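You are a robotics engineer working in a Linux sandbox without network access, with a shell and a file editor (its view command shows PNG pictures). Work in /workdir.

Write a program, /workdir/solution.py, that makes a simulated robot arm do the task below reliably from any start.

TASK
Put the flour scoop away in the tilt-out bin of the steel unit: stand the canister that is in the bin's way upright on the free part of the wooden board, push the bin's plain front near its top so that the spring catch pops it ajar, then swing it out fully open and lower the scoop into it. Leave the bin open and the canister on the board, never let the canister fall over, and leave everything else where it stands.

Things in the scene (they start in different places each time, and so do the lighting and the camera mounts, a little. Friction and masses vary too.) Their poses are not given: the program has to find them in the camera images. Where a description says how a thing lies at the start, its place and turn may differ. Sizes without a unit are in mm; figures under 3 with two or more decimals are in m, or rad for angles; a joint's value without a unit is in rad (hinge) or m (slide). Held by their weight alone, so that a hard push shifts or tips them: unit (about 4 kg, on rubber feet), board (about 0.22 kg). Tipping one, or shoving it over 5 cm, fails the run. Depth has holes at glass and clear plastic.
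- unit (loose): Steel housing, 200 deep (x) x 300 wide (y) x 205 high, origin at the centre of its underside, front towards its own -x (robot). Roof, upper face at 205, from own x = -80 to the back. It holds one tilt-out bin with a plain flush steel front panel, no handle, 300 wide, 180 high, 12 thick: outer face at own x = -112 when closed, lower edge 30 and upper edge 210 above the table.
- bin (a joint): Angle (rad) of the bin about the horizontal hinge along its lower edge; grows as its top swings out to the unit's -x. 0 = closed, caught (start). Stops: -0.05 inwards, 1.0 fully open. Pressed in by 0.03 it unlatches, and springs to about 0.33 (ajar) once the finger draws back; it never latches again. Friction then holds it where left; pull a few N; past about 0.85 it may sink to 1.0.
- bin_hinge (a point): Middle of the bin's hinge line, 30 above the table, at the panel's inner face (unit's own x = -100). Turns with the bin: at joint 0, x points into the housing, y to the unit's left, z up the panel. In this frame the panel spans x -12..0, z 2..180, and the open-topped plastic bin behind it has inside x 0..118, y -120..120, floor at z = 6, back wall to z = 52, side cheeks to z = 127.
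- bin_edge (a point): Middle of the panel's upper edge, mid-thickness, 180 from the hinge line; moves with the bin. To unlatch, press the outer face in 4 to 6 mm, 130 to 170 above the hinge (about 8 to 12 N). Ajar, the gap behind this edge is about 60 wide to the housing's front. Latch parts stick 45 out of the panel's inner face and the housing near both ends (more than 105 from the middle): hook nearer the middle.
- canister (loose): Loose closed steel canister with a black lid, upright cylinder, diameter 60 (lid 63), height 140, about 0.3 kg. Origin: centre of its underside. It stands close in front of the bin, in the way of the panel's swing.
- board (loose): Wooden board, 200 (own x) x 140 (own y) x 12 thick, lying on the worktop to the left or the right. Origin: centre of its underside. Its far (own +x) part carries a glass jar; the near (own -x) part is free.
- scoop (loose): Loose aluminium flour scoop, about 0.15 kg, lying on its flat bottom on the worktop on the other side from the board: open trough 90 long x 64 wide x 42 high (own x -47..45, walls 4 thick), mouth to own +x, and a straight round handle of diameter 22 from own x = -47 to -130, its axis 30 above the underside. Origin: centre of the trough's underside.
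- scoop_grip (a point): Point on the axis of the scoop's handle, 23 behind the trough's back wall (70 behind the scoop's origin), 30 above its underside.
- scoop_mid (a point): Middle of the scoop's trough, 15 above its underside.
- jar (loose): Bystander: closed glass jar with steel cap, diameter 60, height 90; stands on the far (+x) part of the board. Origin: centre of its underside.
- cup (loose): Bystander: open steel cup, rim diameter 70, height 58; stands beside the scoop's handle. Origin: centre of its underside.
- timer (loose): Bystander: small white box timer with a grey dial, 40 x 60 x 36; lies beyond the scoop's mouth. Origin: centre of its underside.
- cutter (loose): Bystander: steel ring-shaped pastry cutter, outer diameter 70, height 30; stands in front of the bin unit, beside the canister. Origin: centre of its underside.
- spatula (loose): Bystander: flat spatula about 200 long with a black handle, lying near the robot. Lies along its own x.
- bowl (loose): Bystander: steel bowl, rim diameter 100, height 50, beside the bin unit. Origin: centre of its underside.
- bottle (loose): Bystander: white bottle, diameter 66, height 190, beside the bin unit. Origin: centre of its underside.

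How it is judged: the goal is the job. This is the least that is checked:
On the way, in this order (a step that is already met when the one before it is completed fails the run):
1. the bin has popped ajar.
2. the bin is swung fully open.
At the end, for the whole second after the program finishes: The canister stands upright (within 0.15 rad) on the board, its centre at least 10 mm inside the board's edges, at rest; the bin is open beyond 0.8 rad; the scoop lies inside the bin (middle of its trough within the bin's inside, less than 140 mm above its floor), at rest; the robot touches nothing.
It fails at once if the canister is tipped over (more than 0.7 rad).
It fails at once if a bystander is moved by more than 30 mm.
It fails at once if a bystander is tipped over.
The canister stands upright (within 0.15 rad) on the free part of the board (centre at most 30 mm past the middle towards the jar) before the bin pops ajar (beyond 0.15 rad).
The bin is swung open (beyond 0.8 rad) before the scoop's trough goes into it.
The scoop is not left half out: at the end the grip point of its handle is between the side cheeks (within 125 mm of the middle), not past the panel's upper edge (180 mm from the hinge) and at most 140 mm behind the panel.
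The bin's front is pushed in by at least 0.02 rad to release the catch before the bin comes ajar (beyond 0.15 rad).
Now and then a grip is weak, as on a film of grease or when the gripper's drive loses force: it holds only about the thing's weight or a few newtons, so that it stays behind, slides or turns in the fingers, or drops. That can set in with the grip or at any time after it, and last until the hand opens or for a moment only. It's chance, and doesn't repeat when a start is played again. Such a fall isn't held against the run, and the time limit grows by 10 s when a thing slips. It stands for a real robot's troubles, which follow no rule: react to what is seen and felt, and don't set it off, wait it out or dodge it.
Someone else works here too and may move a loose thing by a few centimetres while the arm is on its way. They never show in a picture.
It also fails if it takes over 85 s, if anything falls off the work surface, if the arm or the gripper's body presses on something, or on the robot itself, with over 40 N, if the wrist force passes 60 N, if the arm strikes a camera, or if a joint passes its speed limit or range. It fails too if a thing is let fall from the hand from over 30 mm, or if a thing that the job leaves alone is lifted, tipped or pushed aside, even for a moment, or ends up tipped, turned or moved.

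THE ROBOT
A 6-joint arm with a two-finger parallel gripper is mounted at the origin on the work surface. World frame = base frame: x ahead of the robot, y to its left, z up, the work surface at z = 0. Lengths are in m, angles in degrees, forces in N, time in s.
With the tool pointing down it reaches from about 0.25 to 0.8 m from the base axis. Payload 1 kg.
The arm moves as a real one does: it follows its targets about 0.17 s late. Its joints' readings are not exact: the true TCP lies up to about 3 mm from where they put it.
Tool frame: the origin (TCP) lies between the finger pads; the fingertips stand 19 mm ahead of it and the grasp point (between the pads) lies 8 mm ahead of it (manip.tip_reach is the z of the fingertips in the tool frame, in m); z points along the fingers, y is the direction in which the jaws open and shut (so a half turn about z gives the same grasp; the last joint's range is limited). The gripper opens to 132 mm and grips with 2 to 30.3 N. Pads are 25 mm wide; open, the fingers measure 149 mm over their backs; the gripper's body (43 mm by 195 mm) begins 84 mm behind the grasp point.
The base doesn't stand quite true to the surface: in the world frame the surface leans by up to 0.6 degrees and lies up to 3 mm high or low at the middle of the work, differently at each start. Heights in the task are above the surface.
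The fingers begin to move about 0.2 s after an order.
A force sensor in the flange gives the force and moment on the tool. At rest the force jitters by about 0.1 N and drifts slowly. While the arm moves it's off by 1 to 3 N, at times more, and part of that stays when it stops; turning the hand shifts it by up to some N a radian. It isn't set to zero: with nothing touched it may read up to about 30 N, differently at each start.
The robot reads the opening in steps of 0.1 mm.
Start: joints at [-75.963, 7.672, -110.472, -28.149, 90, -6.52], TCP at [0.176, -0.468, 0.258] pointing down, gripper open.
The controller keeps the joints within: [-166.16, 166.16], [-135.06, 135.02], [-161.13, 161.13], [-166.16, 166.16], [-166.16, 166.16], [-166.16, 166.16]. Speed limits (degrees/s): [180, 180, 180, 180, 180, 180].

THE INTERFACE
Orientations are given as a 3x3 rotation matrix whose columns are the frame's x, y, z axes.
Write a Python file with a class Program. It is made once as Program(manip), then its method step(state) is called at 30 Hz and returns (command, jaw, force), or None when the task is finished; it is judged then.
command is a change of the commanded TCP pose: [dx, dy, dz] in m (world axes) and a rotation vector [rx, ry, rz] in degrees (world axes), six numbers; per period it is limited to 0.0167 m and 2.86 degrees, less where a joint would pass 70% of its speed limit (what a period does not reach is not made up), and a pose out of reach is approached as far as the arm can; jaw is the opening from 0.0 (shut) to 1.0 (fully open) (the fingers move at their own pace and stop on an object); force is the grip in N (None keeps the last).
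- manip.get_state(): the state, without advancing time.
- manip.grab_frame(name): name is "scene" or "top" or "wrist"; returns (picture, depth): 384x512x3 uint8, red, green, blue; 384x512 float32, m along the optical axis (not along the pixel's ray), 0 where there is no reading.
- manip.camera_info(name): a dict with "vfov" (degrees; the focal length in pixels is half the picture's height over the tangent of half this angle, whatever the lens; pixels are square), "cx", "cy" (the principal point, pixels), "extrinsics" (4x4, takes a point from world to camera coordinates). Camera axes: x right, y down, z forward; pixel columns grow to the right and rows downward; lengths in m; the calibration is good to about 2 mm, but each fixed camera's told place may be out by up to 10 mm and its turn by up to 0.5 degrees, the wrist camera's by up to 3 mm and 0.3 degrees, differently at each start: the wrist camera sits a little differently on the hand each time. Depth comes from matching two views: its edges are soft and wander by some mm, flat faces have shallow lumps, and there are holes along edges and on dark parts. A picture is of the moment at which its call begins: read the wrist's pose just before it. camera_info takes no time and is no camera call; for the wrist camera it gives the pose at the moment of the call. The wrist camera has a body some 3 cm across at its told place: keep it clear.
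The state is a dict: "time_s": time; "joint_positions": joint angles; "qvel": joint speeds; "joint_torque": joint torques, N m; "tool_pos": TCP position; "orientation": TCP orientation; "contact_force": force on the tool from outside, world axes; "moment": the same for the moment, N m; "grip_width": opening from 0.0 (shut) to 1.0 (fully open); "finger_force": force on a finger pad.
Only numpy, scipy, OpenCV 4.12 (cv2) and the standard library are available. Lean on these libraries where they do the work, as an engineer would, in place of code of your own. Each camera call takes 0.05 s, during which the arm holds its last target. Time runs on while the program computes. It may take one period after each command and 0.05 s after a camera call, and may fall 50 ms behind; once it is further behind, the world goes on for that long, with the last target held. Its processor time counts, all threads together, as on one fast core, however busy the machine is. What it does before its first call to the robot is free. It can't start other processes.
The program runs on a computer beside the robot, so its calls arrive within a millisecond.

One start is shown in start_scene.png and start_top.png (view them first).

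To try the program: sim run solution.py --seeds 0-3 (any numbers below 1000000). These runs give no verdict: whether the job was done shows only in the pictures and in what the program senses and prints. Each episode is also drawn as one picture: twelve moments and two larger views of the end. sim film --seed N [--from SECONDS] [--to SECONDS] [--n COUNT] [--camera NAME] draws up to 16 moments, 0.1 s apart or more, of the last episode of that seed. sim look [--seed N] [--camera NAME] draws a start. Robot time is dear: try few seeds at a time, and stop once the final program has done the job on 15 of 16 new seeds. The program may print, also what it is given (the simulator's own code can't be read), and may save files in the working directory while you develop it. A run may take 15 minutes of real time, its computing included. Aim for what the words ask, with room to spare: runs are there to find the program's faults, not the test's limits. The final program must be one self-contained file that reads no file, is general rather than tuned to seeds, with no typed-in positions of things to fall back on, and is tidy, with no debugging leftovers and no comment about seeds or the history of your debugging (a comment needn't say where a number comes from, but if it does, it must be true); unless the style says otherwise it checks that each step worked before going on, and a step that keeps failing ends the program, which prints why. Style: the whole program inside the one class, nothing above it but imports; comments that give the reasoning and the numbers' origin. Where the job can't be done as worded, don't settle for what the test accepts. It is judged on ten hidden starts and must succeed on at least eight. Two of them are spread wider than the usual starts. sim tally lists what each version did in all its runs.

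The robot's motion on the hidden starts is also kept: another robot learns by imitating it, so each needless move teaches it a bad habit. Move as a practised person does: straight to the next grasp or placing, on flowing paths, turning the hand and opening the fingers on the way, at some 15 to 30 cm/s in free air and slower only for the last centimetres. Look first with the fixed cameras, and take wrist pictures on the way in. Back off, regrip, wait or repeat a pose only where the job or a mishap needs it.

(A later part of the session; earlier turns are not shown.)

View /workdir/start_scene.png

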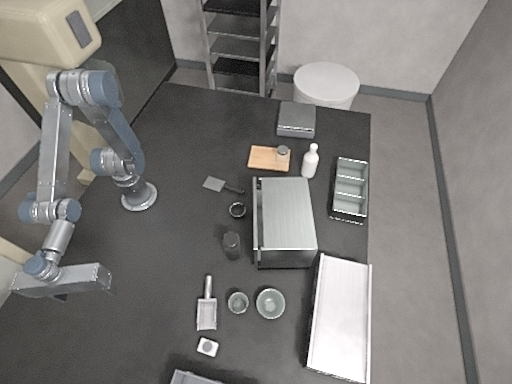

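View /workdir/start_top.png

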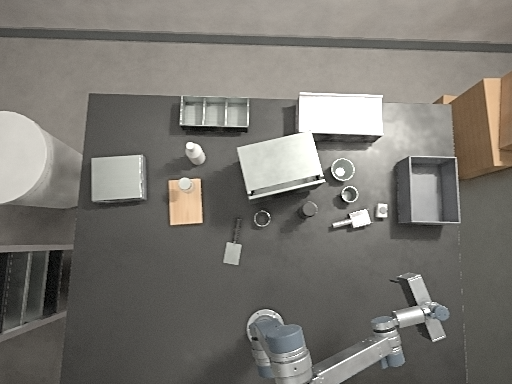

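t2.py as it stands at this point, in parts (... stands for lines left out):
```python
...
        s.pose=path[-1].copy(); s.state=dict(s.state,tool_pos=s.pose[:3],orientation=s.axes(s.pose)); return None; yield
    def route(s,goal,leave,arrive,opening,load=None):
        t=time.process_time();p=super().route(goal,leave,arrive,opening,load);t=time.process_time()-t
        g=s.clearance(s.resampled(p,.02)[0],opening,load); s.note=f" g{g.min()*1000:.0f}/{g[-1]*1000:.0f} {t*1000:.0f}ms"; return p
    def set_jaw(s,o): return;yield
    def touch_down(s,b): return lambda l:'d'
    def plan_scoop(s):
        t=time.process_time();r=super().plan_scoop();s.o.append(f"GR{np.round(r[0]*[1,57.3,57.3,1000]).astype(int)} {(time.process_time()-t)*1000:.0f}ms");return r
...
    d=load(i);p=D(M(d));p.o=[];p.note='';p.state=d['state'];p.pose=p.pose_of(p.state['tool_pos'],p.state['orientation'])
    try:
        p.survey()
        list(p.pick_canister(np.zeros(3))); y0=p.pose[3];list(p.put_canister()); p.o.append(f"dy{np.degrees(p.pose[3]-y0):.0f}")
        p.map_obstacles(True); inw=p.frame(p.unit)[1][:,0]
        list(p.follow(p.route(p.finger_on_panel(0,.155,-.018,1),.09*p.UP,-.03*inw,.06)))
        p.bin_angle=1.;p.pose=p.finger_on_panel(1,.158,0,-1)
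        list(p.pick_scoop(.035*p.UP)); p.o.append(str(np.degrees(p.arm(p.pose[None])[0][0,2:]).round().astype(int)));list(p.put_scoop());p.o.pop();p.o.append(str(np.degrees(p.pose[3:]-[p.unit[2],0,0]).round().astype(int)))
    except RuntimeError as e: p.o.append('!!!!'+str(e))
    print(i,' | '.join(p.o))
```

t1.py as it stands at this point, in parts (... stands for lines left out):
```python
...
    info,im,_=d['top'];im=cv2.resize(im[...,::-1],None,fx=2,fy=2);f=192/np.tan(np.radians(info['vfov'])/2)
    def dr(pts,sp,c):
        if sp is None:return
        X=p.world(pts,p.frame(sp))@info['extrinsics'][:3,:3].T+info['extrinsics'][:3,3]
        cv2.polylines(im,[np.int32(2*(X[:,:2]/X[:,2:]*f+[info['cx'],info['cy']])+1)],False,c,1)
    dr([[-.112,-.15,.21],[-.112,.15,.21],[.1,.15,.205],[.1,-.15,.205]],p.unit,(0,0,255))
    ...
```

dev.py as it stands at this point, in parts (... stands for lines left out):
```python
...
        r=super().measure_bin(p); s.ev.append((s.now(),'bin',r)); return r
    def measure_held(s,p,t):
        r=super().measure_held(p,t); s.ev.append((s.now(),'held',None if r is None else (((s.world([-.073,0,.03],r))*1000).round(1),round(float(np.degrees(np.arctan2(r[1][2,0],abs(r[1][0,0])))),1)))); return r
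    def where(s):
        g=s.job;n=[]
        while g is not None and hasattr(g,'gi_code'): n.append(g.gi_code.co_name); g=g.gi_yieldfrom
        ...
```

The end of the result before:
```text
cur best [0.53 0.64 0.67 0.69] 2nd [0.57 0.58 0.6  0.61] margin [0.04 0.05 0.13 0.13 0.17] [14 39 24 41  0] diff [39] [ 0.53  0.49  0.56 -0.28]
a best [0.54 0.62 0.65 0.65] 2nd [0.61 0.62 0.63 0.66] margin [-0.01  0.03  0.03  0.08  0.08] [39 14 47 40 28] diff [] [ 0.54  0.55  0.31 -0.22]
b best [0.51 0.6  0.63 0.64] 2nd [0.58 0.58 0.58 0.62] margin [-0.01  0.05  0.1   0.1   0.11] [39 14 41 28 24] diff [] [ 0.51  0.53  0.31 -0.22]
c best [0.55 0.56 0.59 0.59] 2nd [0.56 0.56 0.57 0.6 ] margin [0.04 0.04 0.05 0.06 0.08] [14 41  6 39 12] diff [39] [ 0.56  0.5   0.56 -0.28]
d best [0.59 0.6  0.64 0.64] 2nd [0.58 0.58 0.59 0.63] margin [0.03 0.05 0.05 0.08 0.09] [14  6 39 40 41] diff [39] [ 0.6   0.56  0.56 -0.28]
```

```bash
cd /workdir; cat > e7.py <<'E'
from ed import *
method('match','''
    def match(self, points, votes, shape, size, guess, reach, turns, cell, hidden=0.0):
        """Slides and turns an outline over a plan view of the points.

        Each point votes +1 (part of the thing), -1 (not) or 0, in one or more columns; shape(x, y) is
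        positive on the thing and negative around it, within the half extents `size`. Unseen places count
        for nothing, which draws the outline towards what is seen: `hidden` (0..1) takes that pull away
        for a thing that is partly out of sight. Returns (x, y, yaw), the share of the outline that was
        seen, and how well that share agrees (-1..1).
        """
        nx, ny = np.ceil(np.array(size) / cell).astype(int)
        kernel = shape(*np.meshgrid(np.arange(-nx, nx + 1) * cell, np.arange(-ny, ny + 1) * cell)).astype(np.float32)
        slide = int(reach / cell)
        half = int(np.hypot(nx + slide, ny + slide)) + 1
        n = 2 * half + 1
        index = np.rint((points[:, :2] - guess[:2]) / cell).astype(int) + half
        inside = ((index >= 0) & (index < n)).all(1)
        index, votes = index[inside] @ [1, n], np.atleast_2d(votes[inside].T)
        total, count = (cv2.GaussianBlur(np.dstack([np.bincount(index, w, n * n).reshape(n, n) for w in weights]).astype(np.float32),
                                         (3, 3), 0.6) for weights in (votes, np.abs(votes)))
        plan = total / np.maximum(count, 0.15)
        # Where an edge is out of sight the score is flat: a slight pull keeps the guess there.
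        steps = np.arange(-slide, slide + 1) / slide
        pull = 0.004 * np.abs(kernel).sum() * np.hypot(*np.meshgrid(steps, steps))
        best = None
        for turn in turns:
            axes = self.about("z", guess[2] + turn)[:2, :2]
            warp = np.c_[axes, half - axes @ [nx + slide, ny + slide]]
            view = cv2.warpAffine(plan, warp, (2 * (nx + slide) + 1, 2 * (ny + slide) + 1),
                                  flags=cv2.INTER_LINEAR | cv2.WARP_INVERSE_MAP)
            scores = cv2.matchTemplate(view, kernel, cv2.TM_CCORR) - pull
            if hidden:
                scores -= hidden * cv2.matchTemplate(np.abs(view), np.abs(kernel), cv2.TM_CCORR)
            _, score, _, (i, j) = cv2.minMaxLoc(scores)
            if best is None or score > best[0]:
                spot = np.r_[guess[:2] + axes @ [i - slide, j - slide] * cell, guess[2] + turn]
                best = score, spot, view[j:j + 2 * ny + 1, i:i + 2 * nx + 1] * kernel
        _, spot, fit = best
        seen = np.abs(fit[kernel > 0]).sum() / kernel[kernel > 0].sum()
        return spot, seen, fit.sum() / max(np.abs(fit).sum(), 1e-6)
''')
E
python3 e7.py; cat > t6.py <<'E'
from t1 import *
from scipy import ndimage as nd
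class Q(Program):
    def look_top(s):
        r=super().look_top(); s.pts=r; return r
    def search_scoop(s,*a): return np.zeros(4)
def mk(hw,ww,ho,ng,ch,ct,cn):
    def shape(x, y):
        y = np.abs(y)
        handle = (x > -0.130) & (x < -0.047) & (y < 0.011)
        trough = (x > -0.049) & (x < 0.048) & (y < 0.034)
        hollow = (x > -0.040) & (y < 0.022)
        near = ((x < -0.047) & (y < 0.029) | (x > -0.062) & (y < 0.048))&(x<.06)
        return np.dstack([np.select([handle, trough & hollow, trough, near], [hw, ho, ww, ng]),np.select([handle,trough,near],[ch,ct,cn])])
    return shape
V={'a':mk(1.5,.7,-.3,-.7,1.5,.5,-.5),'b':mk(1.5,.7,0,-.5,1.5,.7,-.5),'c':mk(2,.7,0,-.5,2,.7,-.5),'d':mk(2,.7,-.3,-.4,2,.7,-.4)}
out={k:[] for k in V}
for i in range(48):
    p=Q(M(load(i)));p.survey();pts,col_=p.pts
    g=col_.mean(1);flat=abs(pts[:,2])<.006;ij=np.floor((pts[:,:2]+1)/.04).astype(int);idx=ij@[50,1]
    n=np.bincount(idx[flat],minlength=2500).reshape(50,50).astype(float);t=np.bincount(idx[flat],g[flat],2500).reshape(50,50)
    bg=(cv2.blur(t,(5,5))/np.maximum(cv2.blur(n,(5,5)),1e-3)).ravel()[idx]
    z=pts[:,2];v=np.c_[np.clip((z-.014)/.008,-1,1),np.clip((g-bg-25)/15,-1,1)]*(z<.07)[:,None]
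    for k,sh in V.items():
        T=np.radians(np.arange(0,360,10));c=np.array([.55,0,0])
        s,a,b=p.match(pts,v,sh,(.142,.048),c,.6,T,.006)
        L=p.local(pts,p.frame(np.r_[s,0]));v2=v.copy();v2[(abs(L[:,0]+.04)<.1)&(abs(L[:,1])<.04)]=-1
        s2,a2,b2=p.match(pts,v2,sh,(.142,.048),c,.6,T,.006)
        out[k].append((b,b2,s[0],s[1]))
ref=np.array(out['b'])
for k,o in out.items():
    o=np.array(o);m=o[:,0]-o[:,1];print(k,'best',np.sort(o[:,0])[:4].round(2),'2nd',np.sort(o[:,1])[-4:].round(2),'margin',np.sort(m)[:5].round(2),np.argsort(m)[:5],'diff',np.flatnonzero(np.hypot(*(o[:,2:]-ref[:,2:]).T)>.02),o[39].round(2))
E
OMP_NUM_THREADS=1 python3 t6.py
```

```text
a best [0.57 0.71 0.72 0.73] 2nd [0.51 0.52 0.53 0.54] margin [0.1  0.23 0.25 0.27 0.29] [39 14 30 16 18] diff [] [ 0.57  0.47  0.56 -0.28]
b best [0.6  0.69 0.72 0.72] 2nd [0.57 0.57 0.62 0.62] margin [0.03 0.12 0.19 0.22 0.23] [39 14 16 30 15] diff [] [ 0.6   0.57  0.56 -0.28]
c best [0.59 0.69 0.72 0.73] 2nd [0.6  0.61 0.63 0.64] margin [-0.02  0.1   0.18  0.19  0.2 ] [39 14 16 15 30] diff [39] [ 0.59  0.61  0.37 -0.31]
d best [0.64 0.7  0.73 0.73] 2nd [0.59 0.6  0.63 0.65] margin [0.07 0.15 0.21 0.22 0.22] [39 14 16  9 21] diff [] [ 0.64  0.57  0.56 -0.28]
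```

```bash
cd /workdir; cat > e8.py <<'E'
from ed import *
method('find_scoop','''
    def find_scoop(self, points, colours, guess, reach, turns, cell):
        """(x, y, yaw) of the scoop lying on the worktop: its handle and walls stand up, and all of it is
        brighter than the worktop around it (the spatula, much like it in plan, has a black handle)."""
        def shape(x, y):
            y = np.abs(y)
            handle = (x > -0.130) & (x < -0.047) & (y < 0.011)
            trough = (x > -0.049) & (x < 0.048) & (y < 0.034)
            hollow = trough & (x > -0.040) & (y < 0.022)
            near = ((x < -0.047) & (y < 0.029) | (x > -0.062) & (y < 0.048)) & (x < 0.06)
            return np.dstack([np.select([handle, hollow, trough, near], weights)
                              for weights in ([1.5, -0.3, 0.7, -0.7], [1.5, 0.5, 0.5, -0.5])])
        z, grey = points[:, 2], colours.mean(1)
        flat = np.abs(z - np.median(z[np.abs(z) < 0.012])) < 0.006
        tile = np.clip((points[:, :2] + 1) / 0.04, 0, 49).astype(int) @ [50, 1]
        total, count = (cv2.blur(np.bincount(tile, w, 2500).reshape(50, 50), (5, 5)) for w in (grey * flat, 1.0 * flat))
        worktop = (total / np.maximum(count, 1e-3)).ravel()[tile]
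        votes = np.clip(np.c_[(z - 0.014) / 0.008, (grey - worktop - 25) / 15], -1, 1) * (z < 0.07)[:, None]
        spot, seen, agree = self.match(points, votes, shape, (0.142, 0.048), guess, reach, turns, cell)
        return spot if seen > 0.45 and agree > 0.45 else None
''')
method('scoop_distance','''
    def scoop_distance(self, points):
        """Distance of points, given in the scoop's frame, from its surface."""
        out = np.abs(points[..., None, :] - self.TROUGH[:, 0]) - self.TROUGH[:, 1]
        trough = np.linalg.norm(np.maximum(out, 0), axis=-1).min(-1)
        radial = np.hypot(points[..., 1], points[..., 2] - 0.030) - 0.011
        return np.minimum(trough, np.hypot(radial, np.maximum(np.abs(points[..., 0] + 0.0885) - 0.0415, 0)))

    def fit_scoop(self, points, frame, pivot, free, steps=8):
        """Moves the scoop's frame onto the points, along those of (three turns about the pivot, three
        shifts) that are listed in `free`. Returns the frame and the share of points that lie on it."""
        points = points[::max(len(points) // 250, 1)]

        def moved(values):
            change = np.zeros(6)
            change[free] = values
            turn = cv2.Rodrigues(20 * change[:3])[0]                   # turns are counted as arcs at 50 mm
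            return pivot + turn @ (frame[0] - pivot) + change[3:], turn @ frame[1]

        def misfit(values):
            return np.r_[self.scoop_distance(self.local(points, moved(values))), 0.2 * values]

        fit = least_squares(misfit, np.zeros(len(free)), loss="cauchy", f_scale=0.003, x_scale=0.01, max_nfev=steps)
        return moved(fit.x), np.mean(fit.fun[:len(points)] < 0.004)

    def settle_scoop(self, points, frame, free):
        """Refines a rough frame of the lying scoop on the points around it; None if they do not bear it out."""
        points = points[np.linalg.norm(points - self.world([-0.04, 0, 0.02], frame), axis=1) < 0.11]
        own = self.local(points, frame)
        lowest = self.world(self.SCOOP_HULL, frame)[:, 2].min()
        points = points[(self.scoop_distance(own) < 0.010) & (points[:, 2] > lowest + 0.012)]
        if len(points) < 150:
            return None
        frame, share = self.fit_scoop(points, frame, self.world([-0.06, 0, 0.03], frame), free)
        return frame if share > 0.65 else None

    def discover_scoop(self, points):
        """The scoop in any attitude, among the points that stand clear of everything known."""
        points = points[points[:, 2] > np.median(points[points[:, 2] < 0.012, 2].tolist() or [0]) + 0.008][::2]
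        points = points[self.distance(points) > 0.011]
        labels, best = self.patches(points, 3), (None, 0.6)
        for label in np.flatnonzero(np.bincount(labels) > 100):
            patch = points[labels == label]
            axis = np.linalg.eigh(np.cov(patch.T))[1][:, 2]
            low, high = np.percentile(patch @ axis, [1, 99])
            if not 0.11 < high - low < 0.24:
                continue
            centre = patch.mean(0) + axis * ((low + high) / 2 - patch.mean(0) @ axis)
            for sign, quarter in self.lattice([1, -1], range(4)):
                axes = self.level_axes(sign * axis) @ self.about("x", quarter * np.pi / 2)
                start = centre - 0.008 * self.UP - axes @ [-0.042, 0, 0.026], axes
                found = self.fit_scoop(patch, start, centre, [0, 1, 2, 3, 4, 5], 15)
                best = max(best, found, key=lambda candidate: candidate[1])
        return best[0]

    def patches(self, points, bridge):
        """Labels the points by connected patch in plan, bridging gaps of that many map cells."""
        mask, cells = np.zeros(self.MAP_SHAPE, np.uint8), self.map_cells(points)
        mask[cells] = 1
        return cv2.connectedComponents(cv2.dilate(mask, np.ones((bridge, bridge))))[1][cells]
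''')
sub('''    def bin_frame(''','''    def level_axes(self, forward):
        """Axes with x along a direction and y level."""
        side = np.cross(self.UP, forward)
        side /= np.linalg.norm(side)
        return np.column_stack([forward, side, np.cross(forward, side)])

    def bin_frame(''')
sub('''    SCOOP_OPENING =''','''    # Its outermost points; the tips of the side walls overhang the mouth by some 5 mm.
    SCOOP_HULL = np.array([[x, y, z] for x in (-0.047, 0.0, 0.05) for y in (-0.032, 0.032) for z in (0.0, 0.042)]
                          + [[0.05, 0.0, 0.0], [-0.13, 0.0, 0.019], [-0.13, 0.0, 0.041]])
    SCOOP_OPENING =''')
method('survey','''
    def survey(self):
        """Finds everything from above, coarsely over the whole worktop and then finely."""
        points, colours = self.look_top()
        fine = np.radians(np.arange(-6, 7))

        def need(spot, name):
            if spot is None:
                raise RuntimeError(f"the {name} is not to be seen")
            return spot

        def outline(chosen, name):
            """Centre and direction of the longer side of the largest patch of chosen points."""
            labels = self.patches(need(points[chosen] if chosen.any() else None, name), 2)
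            patch = points[chosen][labels == np.bincount(labels).argmax(), :2]
            centre, (a, b), angle = cv2.minAreaRect(patch.astype(np.float32))
            return np.array([*centre, np.radians(angle if a > b else angle + 90)])

        guess = outline(points[:, 2] > 0.19, "unit")
        guess[2] = guess[2] % np.pi - np.pi / 2                   # the front faces the robot
        self.unit = need(self.find_unit(points, guess, 0.05, 1.5 * fine, 0.004), "unit")
        before_panel = np.r_[self.world([-0.2, 0, 0], self.frame(self.unit))[:2], 0]
        self.canister = need(self.find_canister(points, before_panel, 0.17, 0.004), "canister")
        guess = outline(self.wooden(colours) & (points[:, 2] < 0.03), "board")
        self.board = need(self.find_board(points, colours, guess, 0.05, 2 * fine, 0.004), "board")
        x, y, z = self.local(points, self.frame(self.board)).T
        on_board = (np.abs(x) < 0.105) & (np.abs(y) < 0.075)
        jar = x[on_board & (np.abs(z - 0.102) < 0.015)]
        if len(jar) and np.median(jar) < 0:                       # own +x is the jar's end
            self.board[2] += np.pi
        self.scoop = need(self.search_scoop(points, colours), "scoop")

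        # What is left is clutter. Thin rims read low from this far, so low things get 15 mm more.
        in_unit, in_scoop = self.local(points, self.frame(self.unit)), self.local(points, self.scoop)
        known = ((np.abs(in_unit[:, :2]) < [0.13, 0.17]).all(1)
                 | (np.hypot(*(points[:, :2] - self.canister[:2]).T) < 0.05)
                 | on_board & (points[:, 2] < 0.026)
                 | ((np.abs(in_scoop[:, :2] + [0.085, 0]) < [0.057, 0.023]).all(1)
                    | (np.abs(in_scoop[:, :2]) < [0.06, 0.044]).all(1)) & (points[:, 2] < 0.055))
        self.clutter = points[~known & (points[:, 2] > 0.016)]
        self.clutter[:, 2] += np.where(self.clutter[:, 2] < 0.06, 0.015, 0.005)
        self.unit[3] = self.canister[3] = self.board[3] = 0.0     # heights are better left to the wrist camera
        self.unit_from_top = self.unit[:2].copy()
''')
method('search_scoop','''
    def search_scoop(self, points, colours):
        """The frame of the scoop lying anywhere in the top camera's view, or None."""
        middle = np.r_[self.MAP_CORNER + np.array(self.MAP_SHAPE) * self.MAP_CELL / 2, 0]
        spot = self.find_scoop(points, colours, middle, 0.62, np.radians(np.arange(0, 360, 10)), 0.006)
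        if spot is not None:
            spot = self.find_scoop(points, colours, spot, 0.02, np.radians(np.arange(-10, 11, 2)), 0.003)
        return None if spot is None else self.frame(np.r_[spot, 0])
''')
sub('''        wood = colours[:, 0] - colours[:, 2] > 0.07 * colours.sum(1) + 5
''','''        wood = self.wooden(colours)
''')
sub('''    def find_board(self, points, colours, guess, reach, turns, cell):
        """The board, by its colour: all else on the worktop is grey."""
''','''    @staticmethod
    def wooden(colours):
        """Clearly more red than blue: all else on the worktop is grey."""
        return colours[:, 0] - colours[:, 2] > 0.07 * colours.sum(1) + 5

    def find_board(self, points, colours, guess, reach, turns, cell):
        """The board, by its colour."""
''')
sub("seen < 0.3 or agree < 0.75","seen < 0.3 or agree < 0.65")
sub("            self.scoop[:2] += error - self.top_error\n","")
sub("        self.clutter = self.field = None\n","        self.clutter = self.field = None\n        self.unit_from_top, self.top_error = None, np.zeros(2)\n        self.shift, self.held, self.wrist_info = np.zeros(6), None, None\n")
method('route','''
    def route(self, goal, leave, arrive, opening, load=None):
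        """A flowing path that goes straight out by `leave` and comes straight in from `arrive` (offsets
        from its ends, lengthened where they end too close to something), and between them arches up
        or back no more than is needed."""
        def clear_of(pose, offset):
            ends = pose + np.outer([1, 1.4, 1.8, 2.4, 3], np.r_[offset, 0, 0, 0])
            return ends[np.minimum(self.clearance(ends, opening, load), 0.012).argmax()]

        first, last = clear_of(self.pose, leave), clear_of(goal, arrive)
        out, back_in = (np.r_[0.025 * v / max(np.linalg.norm(v), 0.025), 0, 0, 0] for v in (leave, arrive))
        back = -self.frame(self.unit)[1][:, 0]
        best = (np.inf, None)
        for rise, retreat in sorted(self.lattice([0, 0.03, 0.06, 0.1, 0.15, 0.2], [0, 0.04, 0.09]), key=sum):
            arch = np.r_[rise * self.UP + retreat * back, 0, 0, 0]
            a, b, steep = first + out, last + back_in, 0.6 * arch * (rise > 0.05)
            curve = self.rounded([first, a + steep, 0.7 * a + 0.3 * b + arch, 0.3 * a + 0.7 * b + arch, b + steep, last])
            poses, along = self.resampled(curve, 0.012)
            gaps = self.clearance(poses, opening, load)
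            # 25 mm of room on the way; near the ends, about what the ends themselves have.
            wanted = np.clip(np.minimum(gaps[0] + 0.1 * along, gaps[-1] + 0.1 * along[::-1]) - 0.005, 0.005, 0.025)
            lack = np.maximum(wanted - gaps, 0).sum()
            best = min(best, (20 * lack + rise + retreat, curve), key=lambda candidate: candidate[0])
            if lack == 0:
                break
        if best[0] > 10:
            raise RuntimeError("there is no free path")
        return np.vstack([self.pose, best[1], goal])

    def cramped(self, goal, opening):
        """Whether the correction to a goal has taken it somewhere with too little room."""
        planned, corrected = self.clearance(np.array([goal, goal + self.shift]), opening)
        return corrected < min(planned, 0.016) - 0.008
''')
method('pick_canister','''
    def pick_canister(self):
        opening, arrive = 0.105, 0.10 * self.UP
        self.map_obstacles(with_canister=False)
        options = self.lattice(np.radians([0, -12, 12, -25, 25]), self.LEAN + np.radians([0, 7, 14]))
        poses = np.array([self.canister_grasp(self.unit[2] + turn, lean) for turn, lean in options])
        goal = poses[self.prices(poses, np.abs(options).sum(1), arrive, opening, room=0.015).argmin()]
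        path = self.route(goal, np.zeros(3), arrive, opening)
        self.opening, sightings = opening, []

        def watch(left):
            if 0.04 < left < 0.3 and self.due():
                points, _, _ = self.look_wrist()
                self.track_unit(points)
                spot = self.find_canister(points, self.canister, 0.08, 0.002, self.canister[3])
                sightings.append(spot is not None)
                if spot is not None:
                    self.canister = spot
                    self.shift[:3] = self.canister_grasp(goal[3], goal[5])[:3] - goal[:3]
                    if left > 0.1 and self.moved_by(0.02) and self.cramped(goal, opening):
                        return "moved"
            if left < 0.1 and sightings and not any(sightings[-2:]):
                return "not seen"

        outcome = yield from self.follow(path, watch, entry=0.09)
        if outcome:
            return outcome
        yield from self.set_jaw(0.0)
        return None if 0.055 < self.width() < 0.068 else "missed"
''')
sub('''    def due(self''','''    def moved_by(self, distance):
        return np.linalg.norm(self.shift * np.repeat([1, 0.1], 3)) > distance

    def due(self''')
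method('put_canister','''
    def put_canister(self):
        tool = self.state["tool_pos"], self.state["orientation"]
        foot = self.local(self.frame(self.canister)[0], tool)          # the canister's foot, in the tool frame
        upright, lean = tool[1][2], self.pose[5]
        turn, height = self.lattice(np.arange(8) * np.pi / 4, [0, 0.06]).T
        body = np.c_[0.03 * np.cos(turn), 0.03 * np.sin(turn), height] @ tool[1]
        sink = np.array([0, 0, 0.004, 0, 0, 0])                        # aim a little low and stop on touch
        self.map_obstacles(with_canister=False)

        def goal_for(x, y, yaw):
            return self.hand_at(self.world([x, y, 0.012], self.frame(self.board)), foot, yaw, lean) - sink

        def best_place():
            """The middle of the free half if there is room there for the hand and for the panel's swing;
            the hand turns no more than it must."""
            options = self.lattice([-0.045, -0.055], [0, -0.015, 0.015, -0.03, 0.03],
                                   self.pose[3] + np.radians([0, -25, 25, -50, 50, -80, 80]))
            at = self.local(self.world(options * [1, 1, 0], self.frame(self.board)), self.frame(self.unit))
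            out_of_swing = np.maximum(np.abs(at[:, 1]) - 0.150, -0.260 - at[:, 0]) - 0.032
            costs = np.abs(options - options[0]) @ [20, 20, 1] + 200 * np.maximum(0.025 - out_of_swing, 0)
            return options[self.prices(np.array([goal_for(*option) for option in options]), costs, 0.07 * self.UP, 0.085).argmin()]

        def watch(left):
            nonlocal foot
            if self.width() < 0.045:
                return "dropped"
            if left > 0.025 and self.due(0.3 if left < 0.3 else 0.6):
                points, colours, tool = self.look_wrist()
                rel = self.local(points, tool) - foot
                along = rel @ upright
                lid = along[(np.linalg.norm(rel - np.outer(along, upright), axis=1) < 0.02) & (along > 0.06)]
                if len(lid) > 100 and np.median(lid) < 0.137:           # it has slid down in the fingers
                    foot = foot - (0.140 - np.median(lid)) * upright
                spot = self.find_board(points, colours, self.board, 0.07, np.radians([0, -3, 3, -7, 7, -12, 12]), 0.004)
                if spot is not None:
                    self.board = spot
                self.shift = goal_for(*place) - goal
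                if left > 0.05 and self.moved_by(0.02) and self.cramped(goal, 0.085):
                    return "moved"
            return down(left)

        leave = 0.035 * self.UP                                        # carried low, but above the 30 mm cutter
        for _ in range(self.TRIES):
            place, down = best_place(), self.touch_down(0.012)
            goal = goal_for(*place)
            self.last_look = self.now()
            path = self.route(goal, leave, 0.025 * self.UP, 0.06, foot + body)
            outcome = yield from self.follow(path, watch, creep=(0.012, 0.02), entry=0.025)
            if outcome != "moved":
                break
            leave = np.zeros(3)
        if outcome is None:
            outcome = yield from self.feel_on(down)
        self.canister = np.insert(self.world(foot, (self.state["tool_pos"], self.state["orientation"])), 2, 0)
        if outcome not in ("down", "dropped"):
            raise RuntimeError(f"the canister cannot be set down ({outcome})")
        yield from self.set_jaw(0.085)
        return None if outcome == "down" else outcome
''')
sub('''    # ------------------------------------------------------------------ the canister
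''','''    def feel_on(self, down):
        """Goes on sinking, by up to 15 mm, when the planned height has brought no touch."""
        for _ in range(30):
            if down(0):
                return "down"
            self.pose = self.pose - [0, 0, 0.0005, 0, 0, 0]
            yield
        return "no support felt"

    def rise_to_look(self, height):
        """Backs straight out along the fingers and goes on up, opening the view."""
        clear = self.pose + np.r_[-0.06 * self.axes(self.pose)[:, 2], 0, 0, 0]
        top = clear.copy()
        top[2] = max(height, clear[2] + 0.01)
        yield from self.follow(self.rounded([self.pose, clear, top]), creep=(0, 1))
        yield from self.wait(0.2)

    # ------------------------------------------------------------------ the canister
''')
method('move_canister','''
    def move_canister(self):
        board_from_top = self.board
        for _ in range(self.TRIES):
            outcome = yield from self.pick_canister()
            if not outcome:
                self.align_top_camera()
                if self.board is board_from_top:
                    self.board = board_from_top + np.r_[self.top_error, 0, 0]
                outcome = yield from self.put_canister()
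            if not outcome:
                self.say("the canister is on the board")
                return
            self.say(f"canister: {outcome}")
            if outcome != "moved":
                yield from self.refind_canister()
        raise RuntimeError("the canister could not be moved to the board")
''')
method('refind_canister','''
    def refind_canister(self):
        """Lets go, rises clear and finds the canister again."""
        yield from self.set_jaw(0.105)
        yield from self.rise_to_look(0.25)
        spot = self.find_canister(self.look_wrist()[0], self.canister, 0.2, 0.003, 0.006)
        if spot is None:
            spot = self.find_canister(self.look_top()[0] + np.r_[self.top_error, 0], self.canister, 0.25, 0.004, 0.006)
        if spot is None:
            raise RuntimeError("the canister is not to be seen standing")
        self.canister = spot
''')
s=open('solution.py').read()
s=s[:s.index('    def scoop_grasps(')]+'''    def scoop_grasps(self, options):
        """Hand poses across the handle for rows of (flip, roll, lean, along): `along` behind the scoop's
        origin, leaning back over the handle and rolled about it; flip puts the camera on the handle's side."""
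        flip, roll, lean, along = options.T
        axes = self.level_axes(self.scoop[1][:, 0]) @ self.about("XYZ", np.c_[roll, -lean, np.pi * flip]) @ self.DOWN
        grip = self.world(np.c_[-along, 0 * along, 0 * along + 0.030], self.scoop)
        # The fingertips reach 13 mm past the handle's axis, or as far as keeps their corners 7 mm off the table.
        room = grip[:, 2] - self.world(self.SCOOP_HULL, self.scoop)[:, 2].min() - 0.007
        corner = np.abs(axes[:, 2, :2]) @ [0.0125, self.SCOOP_OPENING / 2 + 0.0085]
        past = np.minimum((room - corner) / -axes[:, 2, 2], 0.013)
        return self.pose_of(grip - (self.manip.tip_reach - past)[:, None] * axes[:, :, 2], axes), past

    def scoop_in_hand(self, pose):
        """The scoop's frame in the tool's, were it gripped from this pose."""
        axes = self.axes(pose)
        return self.local(self.scoop[0], (pose[:3], axes)), axes.T @ self.scoop[1]

    def plan_laying(self, held, start):
        """Where the hand lays the held scoop: flat on the open panel, mouth down by the bin's floor. It
        may be skewed or off the middle to suit the arm, or steeper if it has turned in the fingers.
        Returns the pose, its price and the extra steepness."""
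        bin_ = self.bin_frame(self.bin_angle)
        options = self.lattice(np.radians([0, -15, 15, -30, 30, -45, 45]), [0, -0.025, 0.025], np.radians([0, 15, 30, 45]))
        skew, side, steep = options.T
        # A scoop that has fallen on its side or back is laid in the same way up.
        up = self.scoop[1][2]
        lying = self.about("x", np.round(np.arctan2(up[1], up[2]) / (np.pi / 2)) * np.pi / 2)
        in_bin = self.about("y", np.pi / 2) @ self.about("ZY", np.c_[skew, steep]) @ lying
        # It touches the panel and stops 7 mm short of the floor, which is 6 up the panel.
        hull = self.SCOOP_HULL @ in_bin.transpose(0, 2, 1)
        origin = np.c_[-hull[..., 0].min(1), side - (in_bin @ [-0.03, 0, 0.02])[:, 1], 0.013 - hull[..., 2].min(1)]
        axes = bin_[1] @ in_bin @ held[1].T
        poses = self.pose_of(self.world(origin, bin_) - axes @ held[0], axes)
        tilt = np.arccos(-axes[:, 2, 2])
        costs = np.abs(skew) + 8 * np.abs(side) + 3 * steep + 0.4 * np.abs(poses[:, 3] - start[3]) + 2 * np.maximum(tilt - 0.35, 0)
        prices = self.prices(poses, costs, self.way_in(), 0, room=0.02)
        return poses[prices.argmin()], prices.min(), steep[prices.argmin()]

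    def way_in(self):
        """The last straight stretch into the open bin, about halfway between its panel and its floor."""
        return 0.06 * self.bin_frame(self.bin_angle)[1] @ [0.75, 0, 0.66]

    def plan_scoop(self):
        """The grasp that has room at both ends of the carry and turns the hand least. A lean near the
        open panel's 33 degree slope lets the hand lay the scoop down standing upright. The best place is
        near the trough, for its weight, but far enough back for leaning fingertips to miss its wall."""
        options = self.lattice([0, 1], np.radians([0, -11, 11, -21, 21, -30, 30, -38, 38]),
                               np.radians([26, 17, 7, -5, 36]), [0.073, 0.092, 0.11])
        poses, past = self.scoop_grasps(options)
        costs = (0.4 * np.abs(poses[:, 3] - self.pose[3]) + np.abs(options - options[0]) @ [0, 2.5, 2, 25]
                 + 300 * np.maximum(0.006 - past, 0) + 10 * (past < 0.001))
        arrive = -0.06 * self.axes(poses)[:, :, 2]
        prices = self.prices(poses, costs, arrive, self.SCOOP_OPENING, room=0.018)
        best = (np.inf, 0)
        for index in np.argsort(prices)[:8]:
            if prices[index] < best[0] - 0.3:
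                best = min(best, (prices[index] + self.plan_laying(self.scoop_in_hand(poses[index]), poses[index])[1], index))
        if best[0] > 12:
            raise RuntimeError("there is no room to grasp the scoop")
        return options[best[1]], poses[best[1]], arrive[best[1]]

    def track_scoop(self, points, colours):
        """The lying scoop's frame from a wrist picture, or None."""
        origin, axes = self.scoop
        if axes[2, 2] < 0.98 or origin[2] > 0.02:                      # not flat on the worktop
            return self.settle_scoop(points, self.scoop, [0, 1, 2, 3, 4, 5])
        guess = np.r_[origin[:2], np.arctan2(axes[1, 0], axes[0, 0])]
        spot = self.find_scoop(points, colours, guess, 0.07, np.radians([0, -5, 5, -10, 10, -16, 16, -23, 23]), 0.003)
        if spot is None:
            return None
        floor = np.median(points[np.abs(points[:, 2]) < 0.012, 2])
        return self.settle_scoop(points, self.frame(np.r_[spot, floor]), [2, 3, 4, 5])

    def pick_scoop(self, leave):
        opening = self.SCOOP_OPENING
        option, goal, arrive = self.plan_scoop()
        path = self.route(goal, leave, arrive, opening)
        sightings, start = [], self.now()

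        def watch(left):
            if self.now() > start + 0.4:
                self.opening = opening
            if 0.025 < left < 0.22 and self.due():
                found = self.track_scoop(*self.look_wrist()[:2])
                sightings.append(found is not None)
                if found is not None:
                    self.scoop = found
                    self.shift = self.scoop_grasps(option[None])[0][0] - goal
                    if left > 0.05 and self.moved_by(0.01) and self.cramped(goal, opening):
                        return "moved"
            if left < 0.045 and sightings and not any(sightings[-2:]):
                return "not seen"

        outcome = yield from self.follow(path, watch, entry=0.04)
        if outcome:
            return outcome
        self.held = self.scoop_in_hand(self.pose)
        yield from self.set_jaw(0.0)
        return None if 0.017 < self.width() < 0.028 else "missed"

    def measure_held(self, points, tool):
        """The scoop's frame in the tool's. Between flat pads it can only turn about the jaws' axis
        and slide across it. None if too little of it shows."""
        near = self.local(points, tool)
        chosen = (np.linalg.norm(near, axis=1) < 0.17) & (np.abs(near[:, 1]) < 0.045) & (points[:, 2] > 0.016)
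        near = near[chosen][self.distance(points[chosen]) > 0.015]
        if len(near) < 150:
            return None
        near, pivot = near[::len(near) // 150], np.array([0, 0, 0.006])
        starts = [(pivot + turn @ (self.held[0] - pivot), turn @ self.held[1])
                  for turn in self.about("y", np.radians(np.arange(-100, 101, 10)))]
        start = min(starts, key=lambda frame: np.minimum(self.scoop_distance(self.local(near, frame)), 0.015).sum())
        held, share = self.fit_scoop(near, start, pivot, [1, 3, 5])
        return held if share > 0.5 else None

    def put_scoop(self):
        gripped, leave = self.pose.copy(), 0.045 * self.UP

        def watch(left):
            if self.width() < 0.012:
                return "dropped"
            risen = self.state["tool_pos"][2] - gripped[2]
            if left > 0.03 and risen > 0.015 and self.due(0.2 if risen < 0.08 else 0.4):
                points, _, tool = self.look_wrist()
                held = self.measure_held(points, tool)
                if held is not None and np.linalg.norm(self.world(self.SCOOP_HULL, held) - load, axis=1).max() > 0.015:
                    self.held = held
                    return "turned"
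            return down(left)

        for _ in range(3 * self.TRIES):
            goal, _, steep = self.plan_laying(self.held, self.pose)
            goal[:3] -= 0.004 * self.bin_frame(self.bin_angle)[1][:, 0]    # aim a little low and stop on touch
            load, down = self.world(self.SCOOP_HULL, self.held), self.touch_down(0.014)
            outcome = yield from self.follow(self.route(goal, leave, self.way_in(), 0, load), watch, creep=(0.014, 0.025))
            if outcome != "turned":
                break
            self.say("scoop: it has turned in the fingers")
            if self.world(self.world(self.SCOOP_HULL, self.held), self.tool())[:, 2].min() < gripped[2] - 0.015:
                # Its mouth has not left the worktop: put it back rather than drag it among the other things.
                above = np.r_[gripped[:2], self.state["tool_pos"][2], gripped[3:]]
                yield from self.follow(self.rounded([self.pose, above, gripped + [0, 0, 0.003, 0, 0, 0]]), speed=0.15)
                return "slipped"
            leave = 0.01 * self.UP
        if outcome is None:
            outcome = yield from self.feel_on(down)
        if outcome == "down" and steep:
            yield from self.lay_flat(steep)
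        return None if outcome == "down" else outcome

    def lay_flat(self, steep):
        """Lowers the handle of a scoop that stands on its mouth, letting it turn in a light grip."""
        self.force = 6.0
        origin, axes = self.tool()
        mouth = self.world(self.world([0.05, 0, 0], self.held), (origin, axes))
        across = np.cross(self.UP, axes @ self.held[1][:, 0])
        turns = Rotation.from_rotvec(np.outer(-np.linspace(0, steep - 0.05, 6), across / np.linalg.norm(across)))
        path = np.tile(self.pose, (6, 1))
        path[:, :3] = mouth + turns.apply(self.pose[:3] - mouth)
        yield from self.follow(path, speed=0.08)

    def stowed(self):
        """The trough's middle is within the bin's inside, and the grip short of the panel's upper edge."""
        middle, grip = self.local(self.world([[0, 0, 0.015], [-0.07, 0, 0.03]], self.scoop), self.bin_frame(self.bin_angle))
        return 0 < middle[0] < 0.11 and 0 < middle[2] < 0.13 and max(abs(middle[1]), abs(grip[1])) < 0.115 \\
            and grip[0] < 0.13 and grip[2] < 0.17

    def refind_scoop(self):
        """Lets go, rises and finds the scoop: where the hand left it, or wherever it has fallen."""
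        expected = None
        if self.width() > 0.012 and self.opening == 0:
            origin, axes = self.tool()
            expected = self.world(self.held[0], (origin, axes)), axes @ self.held[1]
        yield from self.set_jaw(self.SCOOP_OPENING)
        self.force = self.GRIP
        yield from self.rise_to_look(0.21)
        points = self.look_wrist()[0]
        found = expected and self.settle_scoop(points[self.distance(points) > 0.005], expected, [0, 1, 2, 3, 4, 5])
        found = found or self.discover_scoop(points)
        if not found:
            yield from self.rise_to_look(0.33)
            found = self.discover_scoop(self.look_wrist()[0])
        if not found:
            points, colours = self.look_top()
            found = self.search_scoop(points + np.r_[self.top_error, 0], colours)
        if not found:
            raise RuntimeError("the scoop is lost from sight")
        self.scoop = found

    def stow_scoop(self):
        self.align_top_camera()
        self.scoop = self.scoop[0] + np.r_[self.top_error, self.unit[3]], self.scoop[1]
        self.map_obstacles(with_canister=True)
        leave = 0.035 * self.UP + 0.01 * self.frame(self.unit)[1][:, 0]     # off the panel
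        for _ in range(self.TRIES + 1):
            outcome = (yield from self.pick_scoop(leave)) or (yield from self.put_scoop())
            leave = np.zeros(3)
            if outcome:
                self.say(f"scoop: {outcome}")
            if outcome != "moved":
                yield from self.refind_scoop()
                if self.stowed():
                    self.say("the scoop is in the bin")
                    return
        raise RuntimeError("the scoop could not be laid in the bin")
'''
s=s.replace('''    def width(self):''','''    def tool(self):
        return self.state["tool_pos"], self.state["orientation"]

    def width(self):''').replace('''(self.state["tool_pos"], self.state["orientation"])''','self.tool()').replace('''        tool = self.state["tool_pos"], self.state["orientation"]
        foot''','''        tool = self.tool()
        foot''')
open('solution.py','w').write(s)
E
python3 e8.py
python3 - <<'E'
s=open('t2.py').read()
s=s.replace("p.pick_canister(np.zeros(3))","p.pick_canister()").replace("p.bin_angle=1.;","p.bin_angle=1.;p.map_obstacles(True);").replace("list(p.put_scoop());p.o.pop();","list(p.put_scoop());").replace("lambda l:'d'","lambda l:'down'")
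s=s.replace("g=s.clearance(s.resampled(p,.02)[0],opening,load)","g=s.clearance(s.resampled(p[1:-1],.01)[0],opening,load)")
open('t2.py','w').write(s)
s=open('t1.py').read()
s=s.replace("p.frame(sp))@","(sp if isinstance(sp,tuple) else p.frame(sp)))@");open('t1.py','w').write(s)
s=open('dev.py').read()
s=s.replace("    def where(s)","""    def fit_scoop(s,*a):
        r=super().fit_scoop(*a); f=sys._getframe(1).f_code.co_name
        if f!='measure_held': s.ev.append((s.now(),f,r[0][0].round(4),np.degrees(ns['Rotation'].from_matrix(r[0][1]).as_euler('ZYX')).round(1),round(r[1],2)))
        return r
    def where(s)""");open('dev.py','w').write(s)
E
OMP_NUM_THREADS=1 python3 t2.py 0 48 | sed 's/ [0-9]ms//g'
```

```text
0 L0.75 z0.26 g71/71 | L0.60 z0.20 g20/57 | dy0 | L0.64 z0.20 g14/43 | GR[ 1  0 26 73] 32ms | L0.55 z0.20 g30/77 | [-65  -7  81 -19] | L0.66 z0.28 g20/20 11ms | [154  16   3]
1 L0.70 z0.26 g74/74 | L0.45 z0.17 g21/61 | dy0 | L0.56 z0.20 g19/43 | GR[  1 -11  -5  73] 31ms | L0.49 z0.23 g31/47 | [-107  -74   83  101] | L0.63 z0.32 g16/16 14ms | [-162    1   36]
2 L0.61 z0.26 g72/72 | L0.33 z0.14 g17/58 | dy0 | L0.45 z0.20 g14/41 | GR[ 0  0 26 73] 12ms | L0.51 z0.19 g29/77 | [-117 -105   84   12] | L0.66 z0.28 g20/20 11ms | [ 0  0 -7]
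3 L0.72 z0.26 g70/70 | L0.52 z0.14 g20/53 | dy0 | L0.61 z0.26 g14/43 | GR[  0 -21  36 110] 19ms | L0.38 z0.20 g33/41 | [-126 -117   56   18] | L0.55 z0.30 g18/18 13ms | [ 12 -18   1]
4 L0.68 z0.26 g73/73 | L0.39 z0.17 g22/69 | dy0 | L0.45 z0.20 g19/43 | GR[  0 -21  26  73] 13ms | L0.48 z0.23 g31/55 | [-116  -97   63   12] | L0.58 z0.28 g20/20 12ms | [ 12 -18  -9]
5 L0.74 z0.26 g77/77 | L0.41 z0.14 g53/55 | dy0 | L0.44 z0.20 g14/43 | GR[ 0  0 26 73] 22ms | L0.66 z0.20 g31/70 | [ -84  -28  111 -129] | L0.79 z0.28 g15/15 16ms | [ 0  0 -7]
6 L0.77 z0.26 g71/72 | L0.49 z0.17 g39/56 | dy0 | L0.55 z0.20 g14/40 | GR[  0 -21  17  73] 14ms | L0.34 z0.19 g30/54 | [-135 -119   77  -26] | L0.49 z0.28 g20/20 | [ 24 -10 -15]
7 L0.73 z0.26 g76/76 | L0.56 z0.17 g21/59 | dy-0 | L0.65 z0.20 g14/43 | GR[ 0  0 26 73] 11ms | L0.53 z0.19 g31/68 | [-126  -99   69   50] | L0.66 z0.28 g15/15 | [ 0  0 -7]
8 L0.69 z0.26 g77/77 | L0.42 z0.14 g20/69 | dy0 | L0.46 z0.20 g19/44 | GR[ 1  0 26 73] 35ms | L0.48 z0.20 g24/32 | [-84 -30  68 -55] | L0.65 z0.28 g18/18 13ms | [154  16   3]
9 L0.61 z0.26 g70/70 | L0.57 z0.14 g19/40 | dy0 | L0.56 z0.20 g14/43 | GR[ 0  0 26 73] 12ms | L0.49 z0.20 g31/66 | [-125 -109  102  -26] | L0.64 z0.28 g20/20 11ms | [ 0  0 -7]
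10 L0.74 z0.26 g66/66 | L0.43 z0.14 g18/57 | dy-0 | L0.44 z0.20 g19/40 | GR[  0 -11  26  73] 13ms | L0.72 z0.19 g33/55 | [-98 -67 117 -98] | L0.84 z0.28 g18/18 11ms | [ 6 -9 -7]
11 L0.51 z0.26 g75/75 | L0.40 z0.20 g25/45 | dy0 | L0.44 z0.20 g14/43 | GR[ 0  0 26 73] 13ms | L0.57 z0.23 g33/75 | [-135 -123   85    9] | L0.66 z0.28 g20/20 12ms | [ 0  0 -7]
12 L0.80 z0.26 g68/68 | L0.43 z0.14 g29/57 | dy0 | L0.47 z0.20 g16/41 | GR[ 1  0 26 73] 34ms | L0.59 z0.20 g31/60 | [-56   0  88  -5] | L0.70 z0.28 g20/20 14ms | [-167   -8    6]
13 L0.77 z0.26 g78/78 | L0.52 z0.14 g22/64 | dy0 | L0.59 z0.20 g14/43 | GR[  0 -21  26  73] 12ms | L0.39 z0.19 g24/60 | [-128 -119   71   -8] | L0.53 z0.28 g20/20 | [ 12 -18  -9]
14 L0.71 z0.26 g71/71 | L0.41 z0.14 g29/56 | dy-0 | L0.47 z0.20 g14/41 | GR[  0 -30  17  73] 22ms | L0.69 z0.31 g27/27 15ms | [-53   7 104 138] | L0.75 z0.38 g11/20 25ms | [ 29 -17 -16]
15 L0.71 z0.26 g66/67 | L0.38 z0.14 g22/55 | dy0 | L0.44 z0.20 g14/43 | GR[  0 -11  26  73] 26ms | L0.68 z0.20 g32/37 | [ -63  -23  116 -139] | L0.85 z0.32 g16/16 17ms | [ 6 -9 -7]
16 L0.76 z0.26 g66/66 | L0.50 z0.14 g19/57 | dy0 | L0.56 z0.20 g19/43 | GR[ 0  0 26 73] 13ms | L0.46 z0.19 g28/74 | [-119  -94   70   50] | L0.60 z0.28 g16/16 | [ 0  0 -7]
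17 L0.64 z0.26 g78/78 | L0.45 z0.17 g17/70 | dy0 | L0.56 z0.20 g19/43 | GR[ 0  0 26 73] 13ms | L0.58 z0.19 g26/83 | [-107  -79   67   62] | L0.71 z0.28 g20/20 12ms | [ 0  0 -7]
18 L0.56 z0.26 g66/66 | L0.56 z0.17 g21/61 | dy-0 | L0.57 z0.20 g16/40 | GR[  1 -11  26  73] 35ms | L0.60 z0.23 g31/49 11ms | [-68  -6  97 -10] | L0.74 z0.37 g14/20 21ms | [-149   -6    2]
19 L0.78 z0.26 g70/71 | L0.52 z0.14 g19/56 | dy0 | L0.57 z0.20 g14/44 | GR[ 1  0 26 73] 34ms | L0.50 z0.23 g28/34 | [-113  -41   71  -45] | L0.61 z0.28 g20/20 13ms | [167   8   6]
20 L0.51 z0.26 g78/78 | L0.64 z0.17 g22/59 | dy0 | L0.62 z0.20 g14/43 | GR[  1 -11   7  73] 23ms | L0.50 z0.20 g26/34 | [-58 -18  97 -27] | L0.64 z0.28 g20/20 19ms | [-162    1   24]
21 L0.53 z0.26 g63/63 | L0.36 z0.20 g21/61 | dy0 | L0.41 z0.20 g14/43 | GR[ 0  0 26 73] 12ms | L0.70 z0.20 g33/64 | [-105  -71   65   74] | L0.81 z0.28 g20/20 13ms | [ 0  0 -7]
22 L0.78 z0.26 g74/74 | L0.40 z0.14 g22/71 | dy0 | L0.46 z0.20 g19/43 | GR[ 0  0 26 73] 12ms | L0.64 z0.20 g31/81 | [-107  -97   97  -15] | L0.81 z0.28 g18/18 15ms | [ 0  0 -7]
23 L0.64 z0.26 g73/73 | L0.38 z0.17 g37/55 | dy-0 | L0.51 z0.20 g14/45 | GR[ 1  0 26 73] 32ms | L0.60 z0.20 g31/67 | [-58  -2  89  -2] | L0.69 z0.28 g20/20 12ms | [154  16   3]
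24 L0.62 z0.26 g83/83 | L0.33 z0.17 g20/63 | dy0 | L0.40 z0.20 g19/43 | GR[ 1  0 17 73] 28ms | L0.51 z0.20 g29/40 | [-84 -45 107  83] | L0.69 z0.28 g20/20 17ms | [-167   -8   15]
25 L0.74 z0.26 g79/79 | L0.50 z0.14 g22/67 | dy0 | L0.61 z0.20 g14/43 | GR[ 0  0 26 73] 16ms | L0.51 z0.19 g30/76 | [-90 -29  71 135] | L0.63 z0.28 g18/18 | [ 0  0 -7]
26 L0.72 z0.26 g68/68 | L0.41 z0.17 g22/52 | dy-0 | L0.45 z0.20 g14/43 | GR[ 0  0 26 73] 12ms | L0.67 z0.20 g31/71 | [-92 -53 116 -91] | L0.84 z0.32 g16/16 17ms | [ 0  0 -7]
27 L0.67 z0.26 g76/76 | L0.52 z0.14 g22/53 | dy0 | L0.63 z0.20 g14/43 | GR[ 0  0 26 73] 13ms | L0.43 z0.20 g30/31 | [-129 -110  105  -32] | L0.59 z0.28 g15/15 11ms | [ 0  0 -7]
28 L0.57 z0.26 g78/78 | L0.56 z0.17 g21/61 | dy0 | L0.54 z0.20 g19/43 | GR[ 1  0 26 73] 30ms | L0.50 z0.20 g27/61 | [-77 -13  97  15] | L0.68 z0.33 g20/20 16ms | [-167   -8    6]
29 L0.63 z0.26 g64/64 | L0.45 z0.14 g22/54 | dy0 | L0.49 z0.20 g19/43 | GR[  0 -21  17  73] 15ms | L0.56 z0.20 g31/52 | [ -87  -73  111 -102] | L0.69 z0.28 g15/15 11ms | [ 24 -10 -15]
30 L0.65 z0.26 g81/82 | L0.50 z0.14 g23/50 | dy0 | L0.54 z0.20 g19/43 | GR[ 0  0 26 73] 12ms | L0.51 z0.20 g31/83 | [-117 -105   97  -15] | L0.67 z0.28 g15/15 11ms | [ 0  0 -7]
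31 L0.67 z0.26 g62/62 | L0.56 z0.14 g39/59 | dy0 | L0.59 z0.20 g19/43 | GR[ 0  0 26 73] 11ms | L0.55 z0.20 g27/66 | [-102  -69  115  -73] | L0.71 z0.28 g20/20 13ms | [ 0  0 -7]
32 L0.78 z0.26 g57/57 | L0.41 z0.14 g22/38 | dy0 | L0.43 z0.20 g19/43 | GR[ 0  0 26 73] 10ms | L0.70 z0.20 g31/66 | [ -95  -45  115 -108] | L0.80 z0.28 g20/20 11ms | [ 0  0 -7]
33 L0.56 z0.26 g76/76 | L0.38 z0.17 g22/56 | dy0 | L0.52 z0.20 g19/43 | GR[ 0  0 26 73] 12ms | L0.44 z0.23 g19/21 | [-127 -107  106  -35] | L0.56 z0.28 g20/20 11ms | [ 0  0 -7]
34 L0.71 z0.26 g81/81 | L0.47 z0.17 g29/61 | dy0 | L0.61 z0.20 g14/43 | GR[  0 -30  17  73] 11ms | L0.45 z0.23 g33/50 | [-105  -96   66  -21] | L0.58 z0.29 g20/20 11ms | [ 29 -17 -16]
35 L0.71 z0.26 g81/81 | L0.43 z0.14 g19/60 | dy0 | L0.46 z0.20 g14/43 | GR[ 1  0 26 73] 27ms | L0.55 z0.20 g31/38 | [-90 -37  66 -63] | L0.64 z0.25 g18/18 | [-167   -8    6]
36 L0.67 z0.26 g68/68 | L0.38 z0.17 g19/66 | dy0 | L0.50 z0.20 g19/43 | GR[ 0  0 26 73] 11ms | L0.44 z0.20 g31/66 | [-122 -107   80   22] | L0.58 z0.28 g20/20 10ms | [ 0  0 -7]
37 L0.74 z0.26 g66/66 | L0.46 z0.14 g21/60 | dy0 | L0.55 z0.20 g14/43 | GR[ 0  0 26 73] 31ms | L0.47 z0.20 g33/71 | [-105  -73  115  -70] | L0.63 z0.28 g15/15 | [ 0  0 -7]
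38 L0.67 z0.26 g70/71 | L0.36 z0.17 g18/58 | dy0 | L0.47 z0.20 g14/43 | GR[ 1  0 26 73] 34ms | L0.51 z0.20 g33/67 | [-88 -18  95   9] | L0.63 z0.28 g16/16 11ms | [167   8   6]
39 L0.59 z0.26 g80/80 | L0.54 z0.14 g18/54 | dy0 | L0.55 z0.20 g14/43 | GR[  1 -30   7 110] 22ms | L0.60 z0.23 g29/48 11ms | [-46  -1 112 -34] | L0.62 z0.28 g20/20 15ms | [-140   11   21]
40 L0.53 z0.26 g78/78 | L0.35 z0.17 g21/50 | dy0 | L0.45 z0.20 g16/45 | GR[ 0  0 26 73] 11ms | L0.65 z0.27 g26/51 10ms | [-111  -99   98  -18] | L0.76 z0.32 g20/20 15ms | [ 0  0 -7]
41 L0.65 z0.26 g78/78 | L0.44 z0.14 g21/55 | dy0 | L0.47 z0.20 g16/41 | GR[ 0  0 26 73] 12ms | L0.49 z0.20 g33/69 | [-110  -39  109 -135] | L0.61 z0.28 g18/18 15ms | [ 0  0 -7]
42 L0.67 z0.26 g81/81 | L0.43 z0.14 g20/60 | dy0 | L0.45 z0.20 g14/43 | GR[  0 -11  17  73] 37ms | L0.50 z0.23 g21/21 | [-83 -26  78 112] | L0.63 z0.33 g18/18 18ms | [ 18  -1 -14]
43 L0.72 z0.26 g73/73 | L0.55 z0.17 g28/51 | dy0 | L0.63 z0.20 g14/43 | GR[ 0  0 26 73] 15ms | L0.49 z0.20 g33/74 | [-114  -99   77   29] | L0.64 z0.28 g20/20 11ms | [ 0  0 -7]
44 L0.69 z0.26 g66/74 | L0.51 z0.20 g29/40 | dy0 | L0.47 z0.20 g14/43 | GR[ 0  0 26 73] 13ms | L0.63 z0.20 g31/57 | [ -95  -36  112 -124] | L0.73 z0.28 g20/20 13ms | [ 0  0 -7]
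45 L0.72 z0.26 g63/63 | L0.39 z0.14 g30/52 | dy0 | L0.44 z0.20 g14/43 | GR[ 0  0 26 73] 12ms | L0.61 z0.20 g31/64 | [-107  -85  110  -48] | L0.77 z0.28 g16/16 16ms | [ 0  0 -7]
46 L0.60 z0.26 g73/73 | L0.49 z0.17 g25/55 | dy0 | L0.49 z0.20 g14/43 | GR[  1 -30  26  92] 35ms | L0.45 z0.23 g31/48 | [-84  -1  96 -45] | L0.51 z0.30 g20/20 13ms | [-151   17    7]
47 L0.63 z0.26 g81/83 | L0.51 z0.17 g22/65 | dy0 | L0.64 z0.20 g14/44 | GR[ 1  0 26 73] 29ms | L0.47 z0.23 g33/35 | [-101  -54  116   83] | L0.62 z0.28 g18/18 | [-154  -16    3]
```

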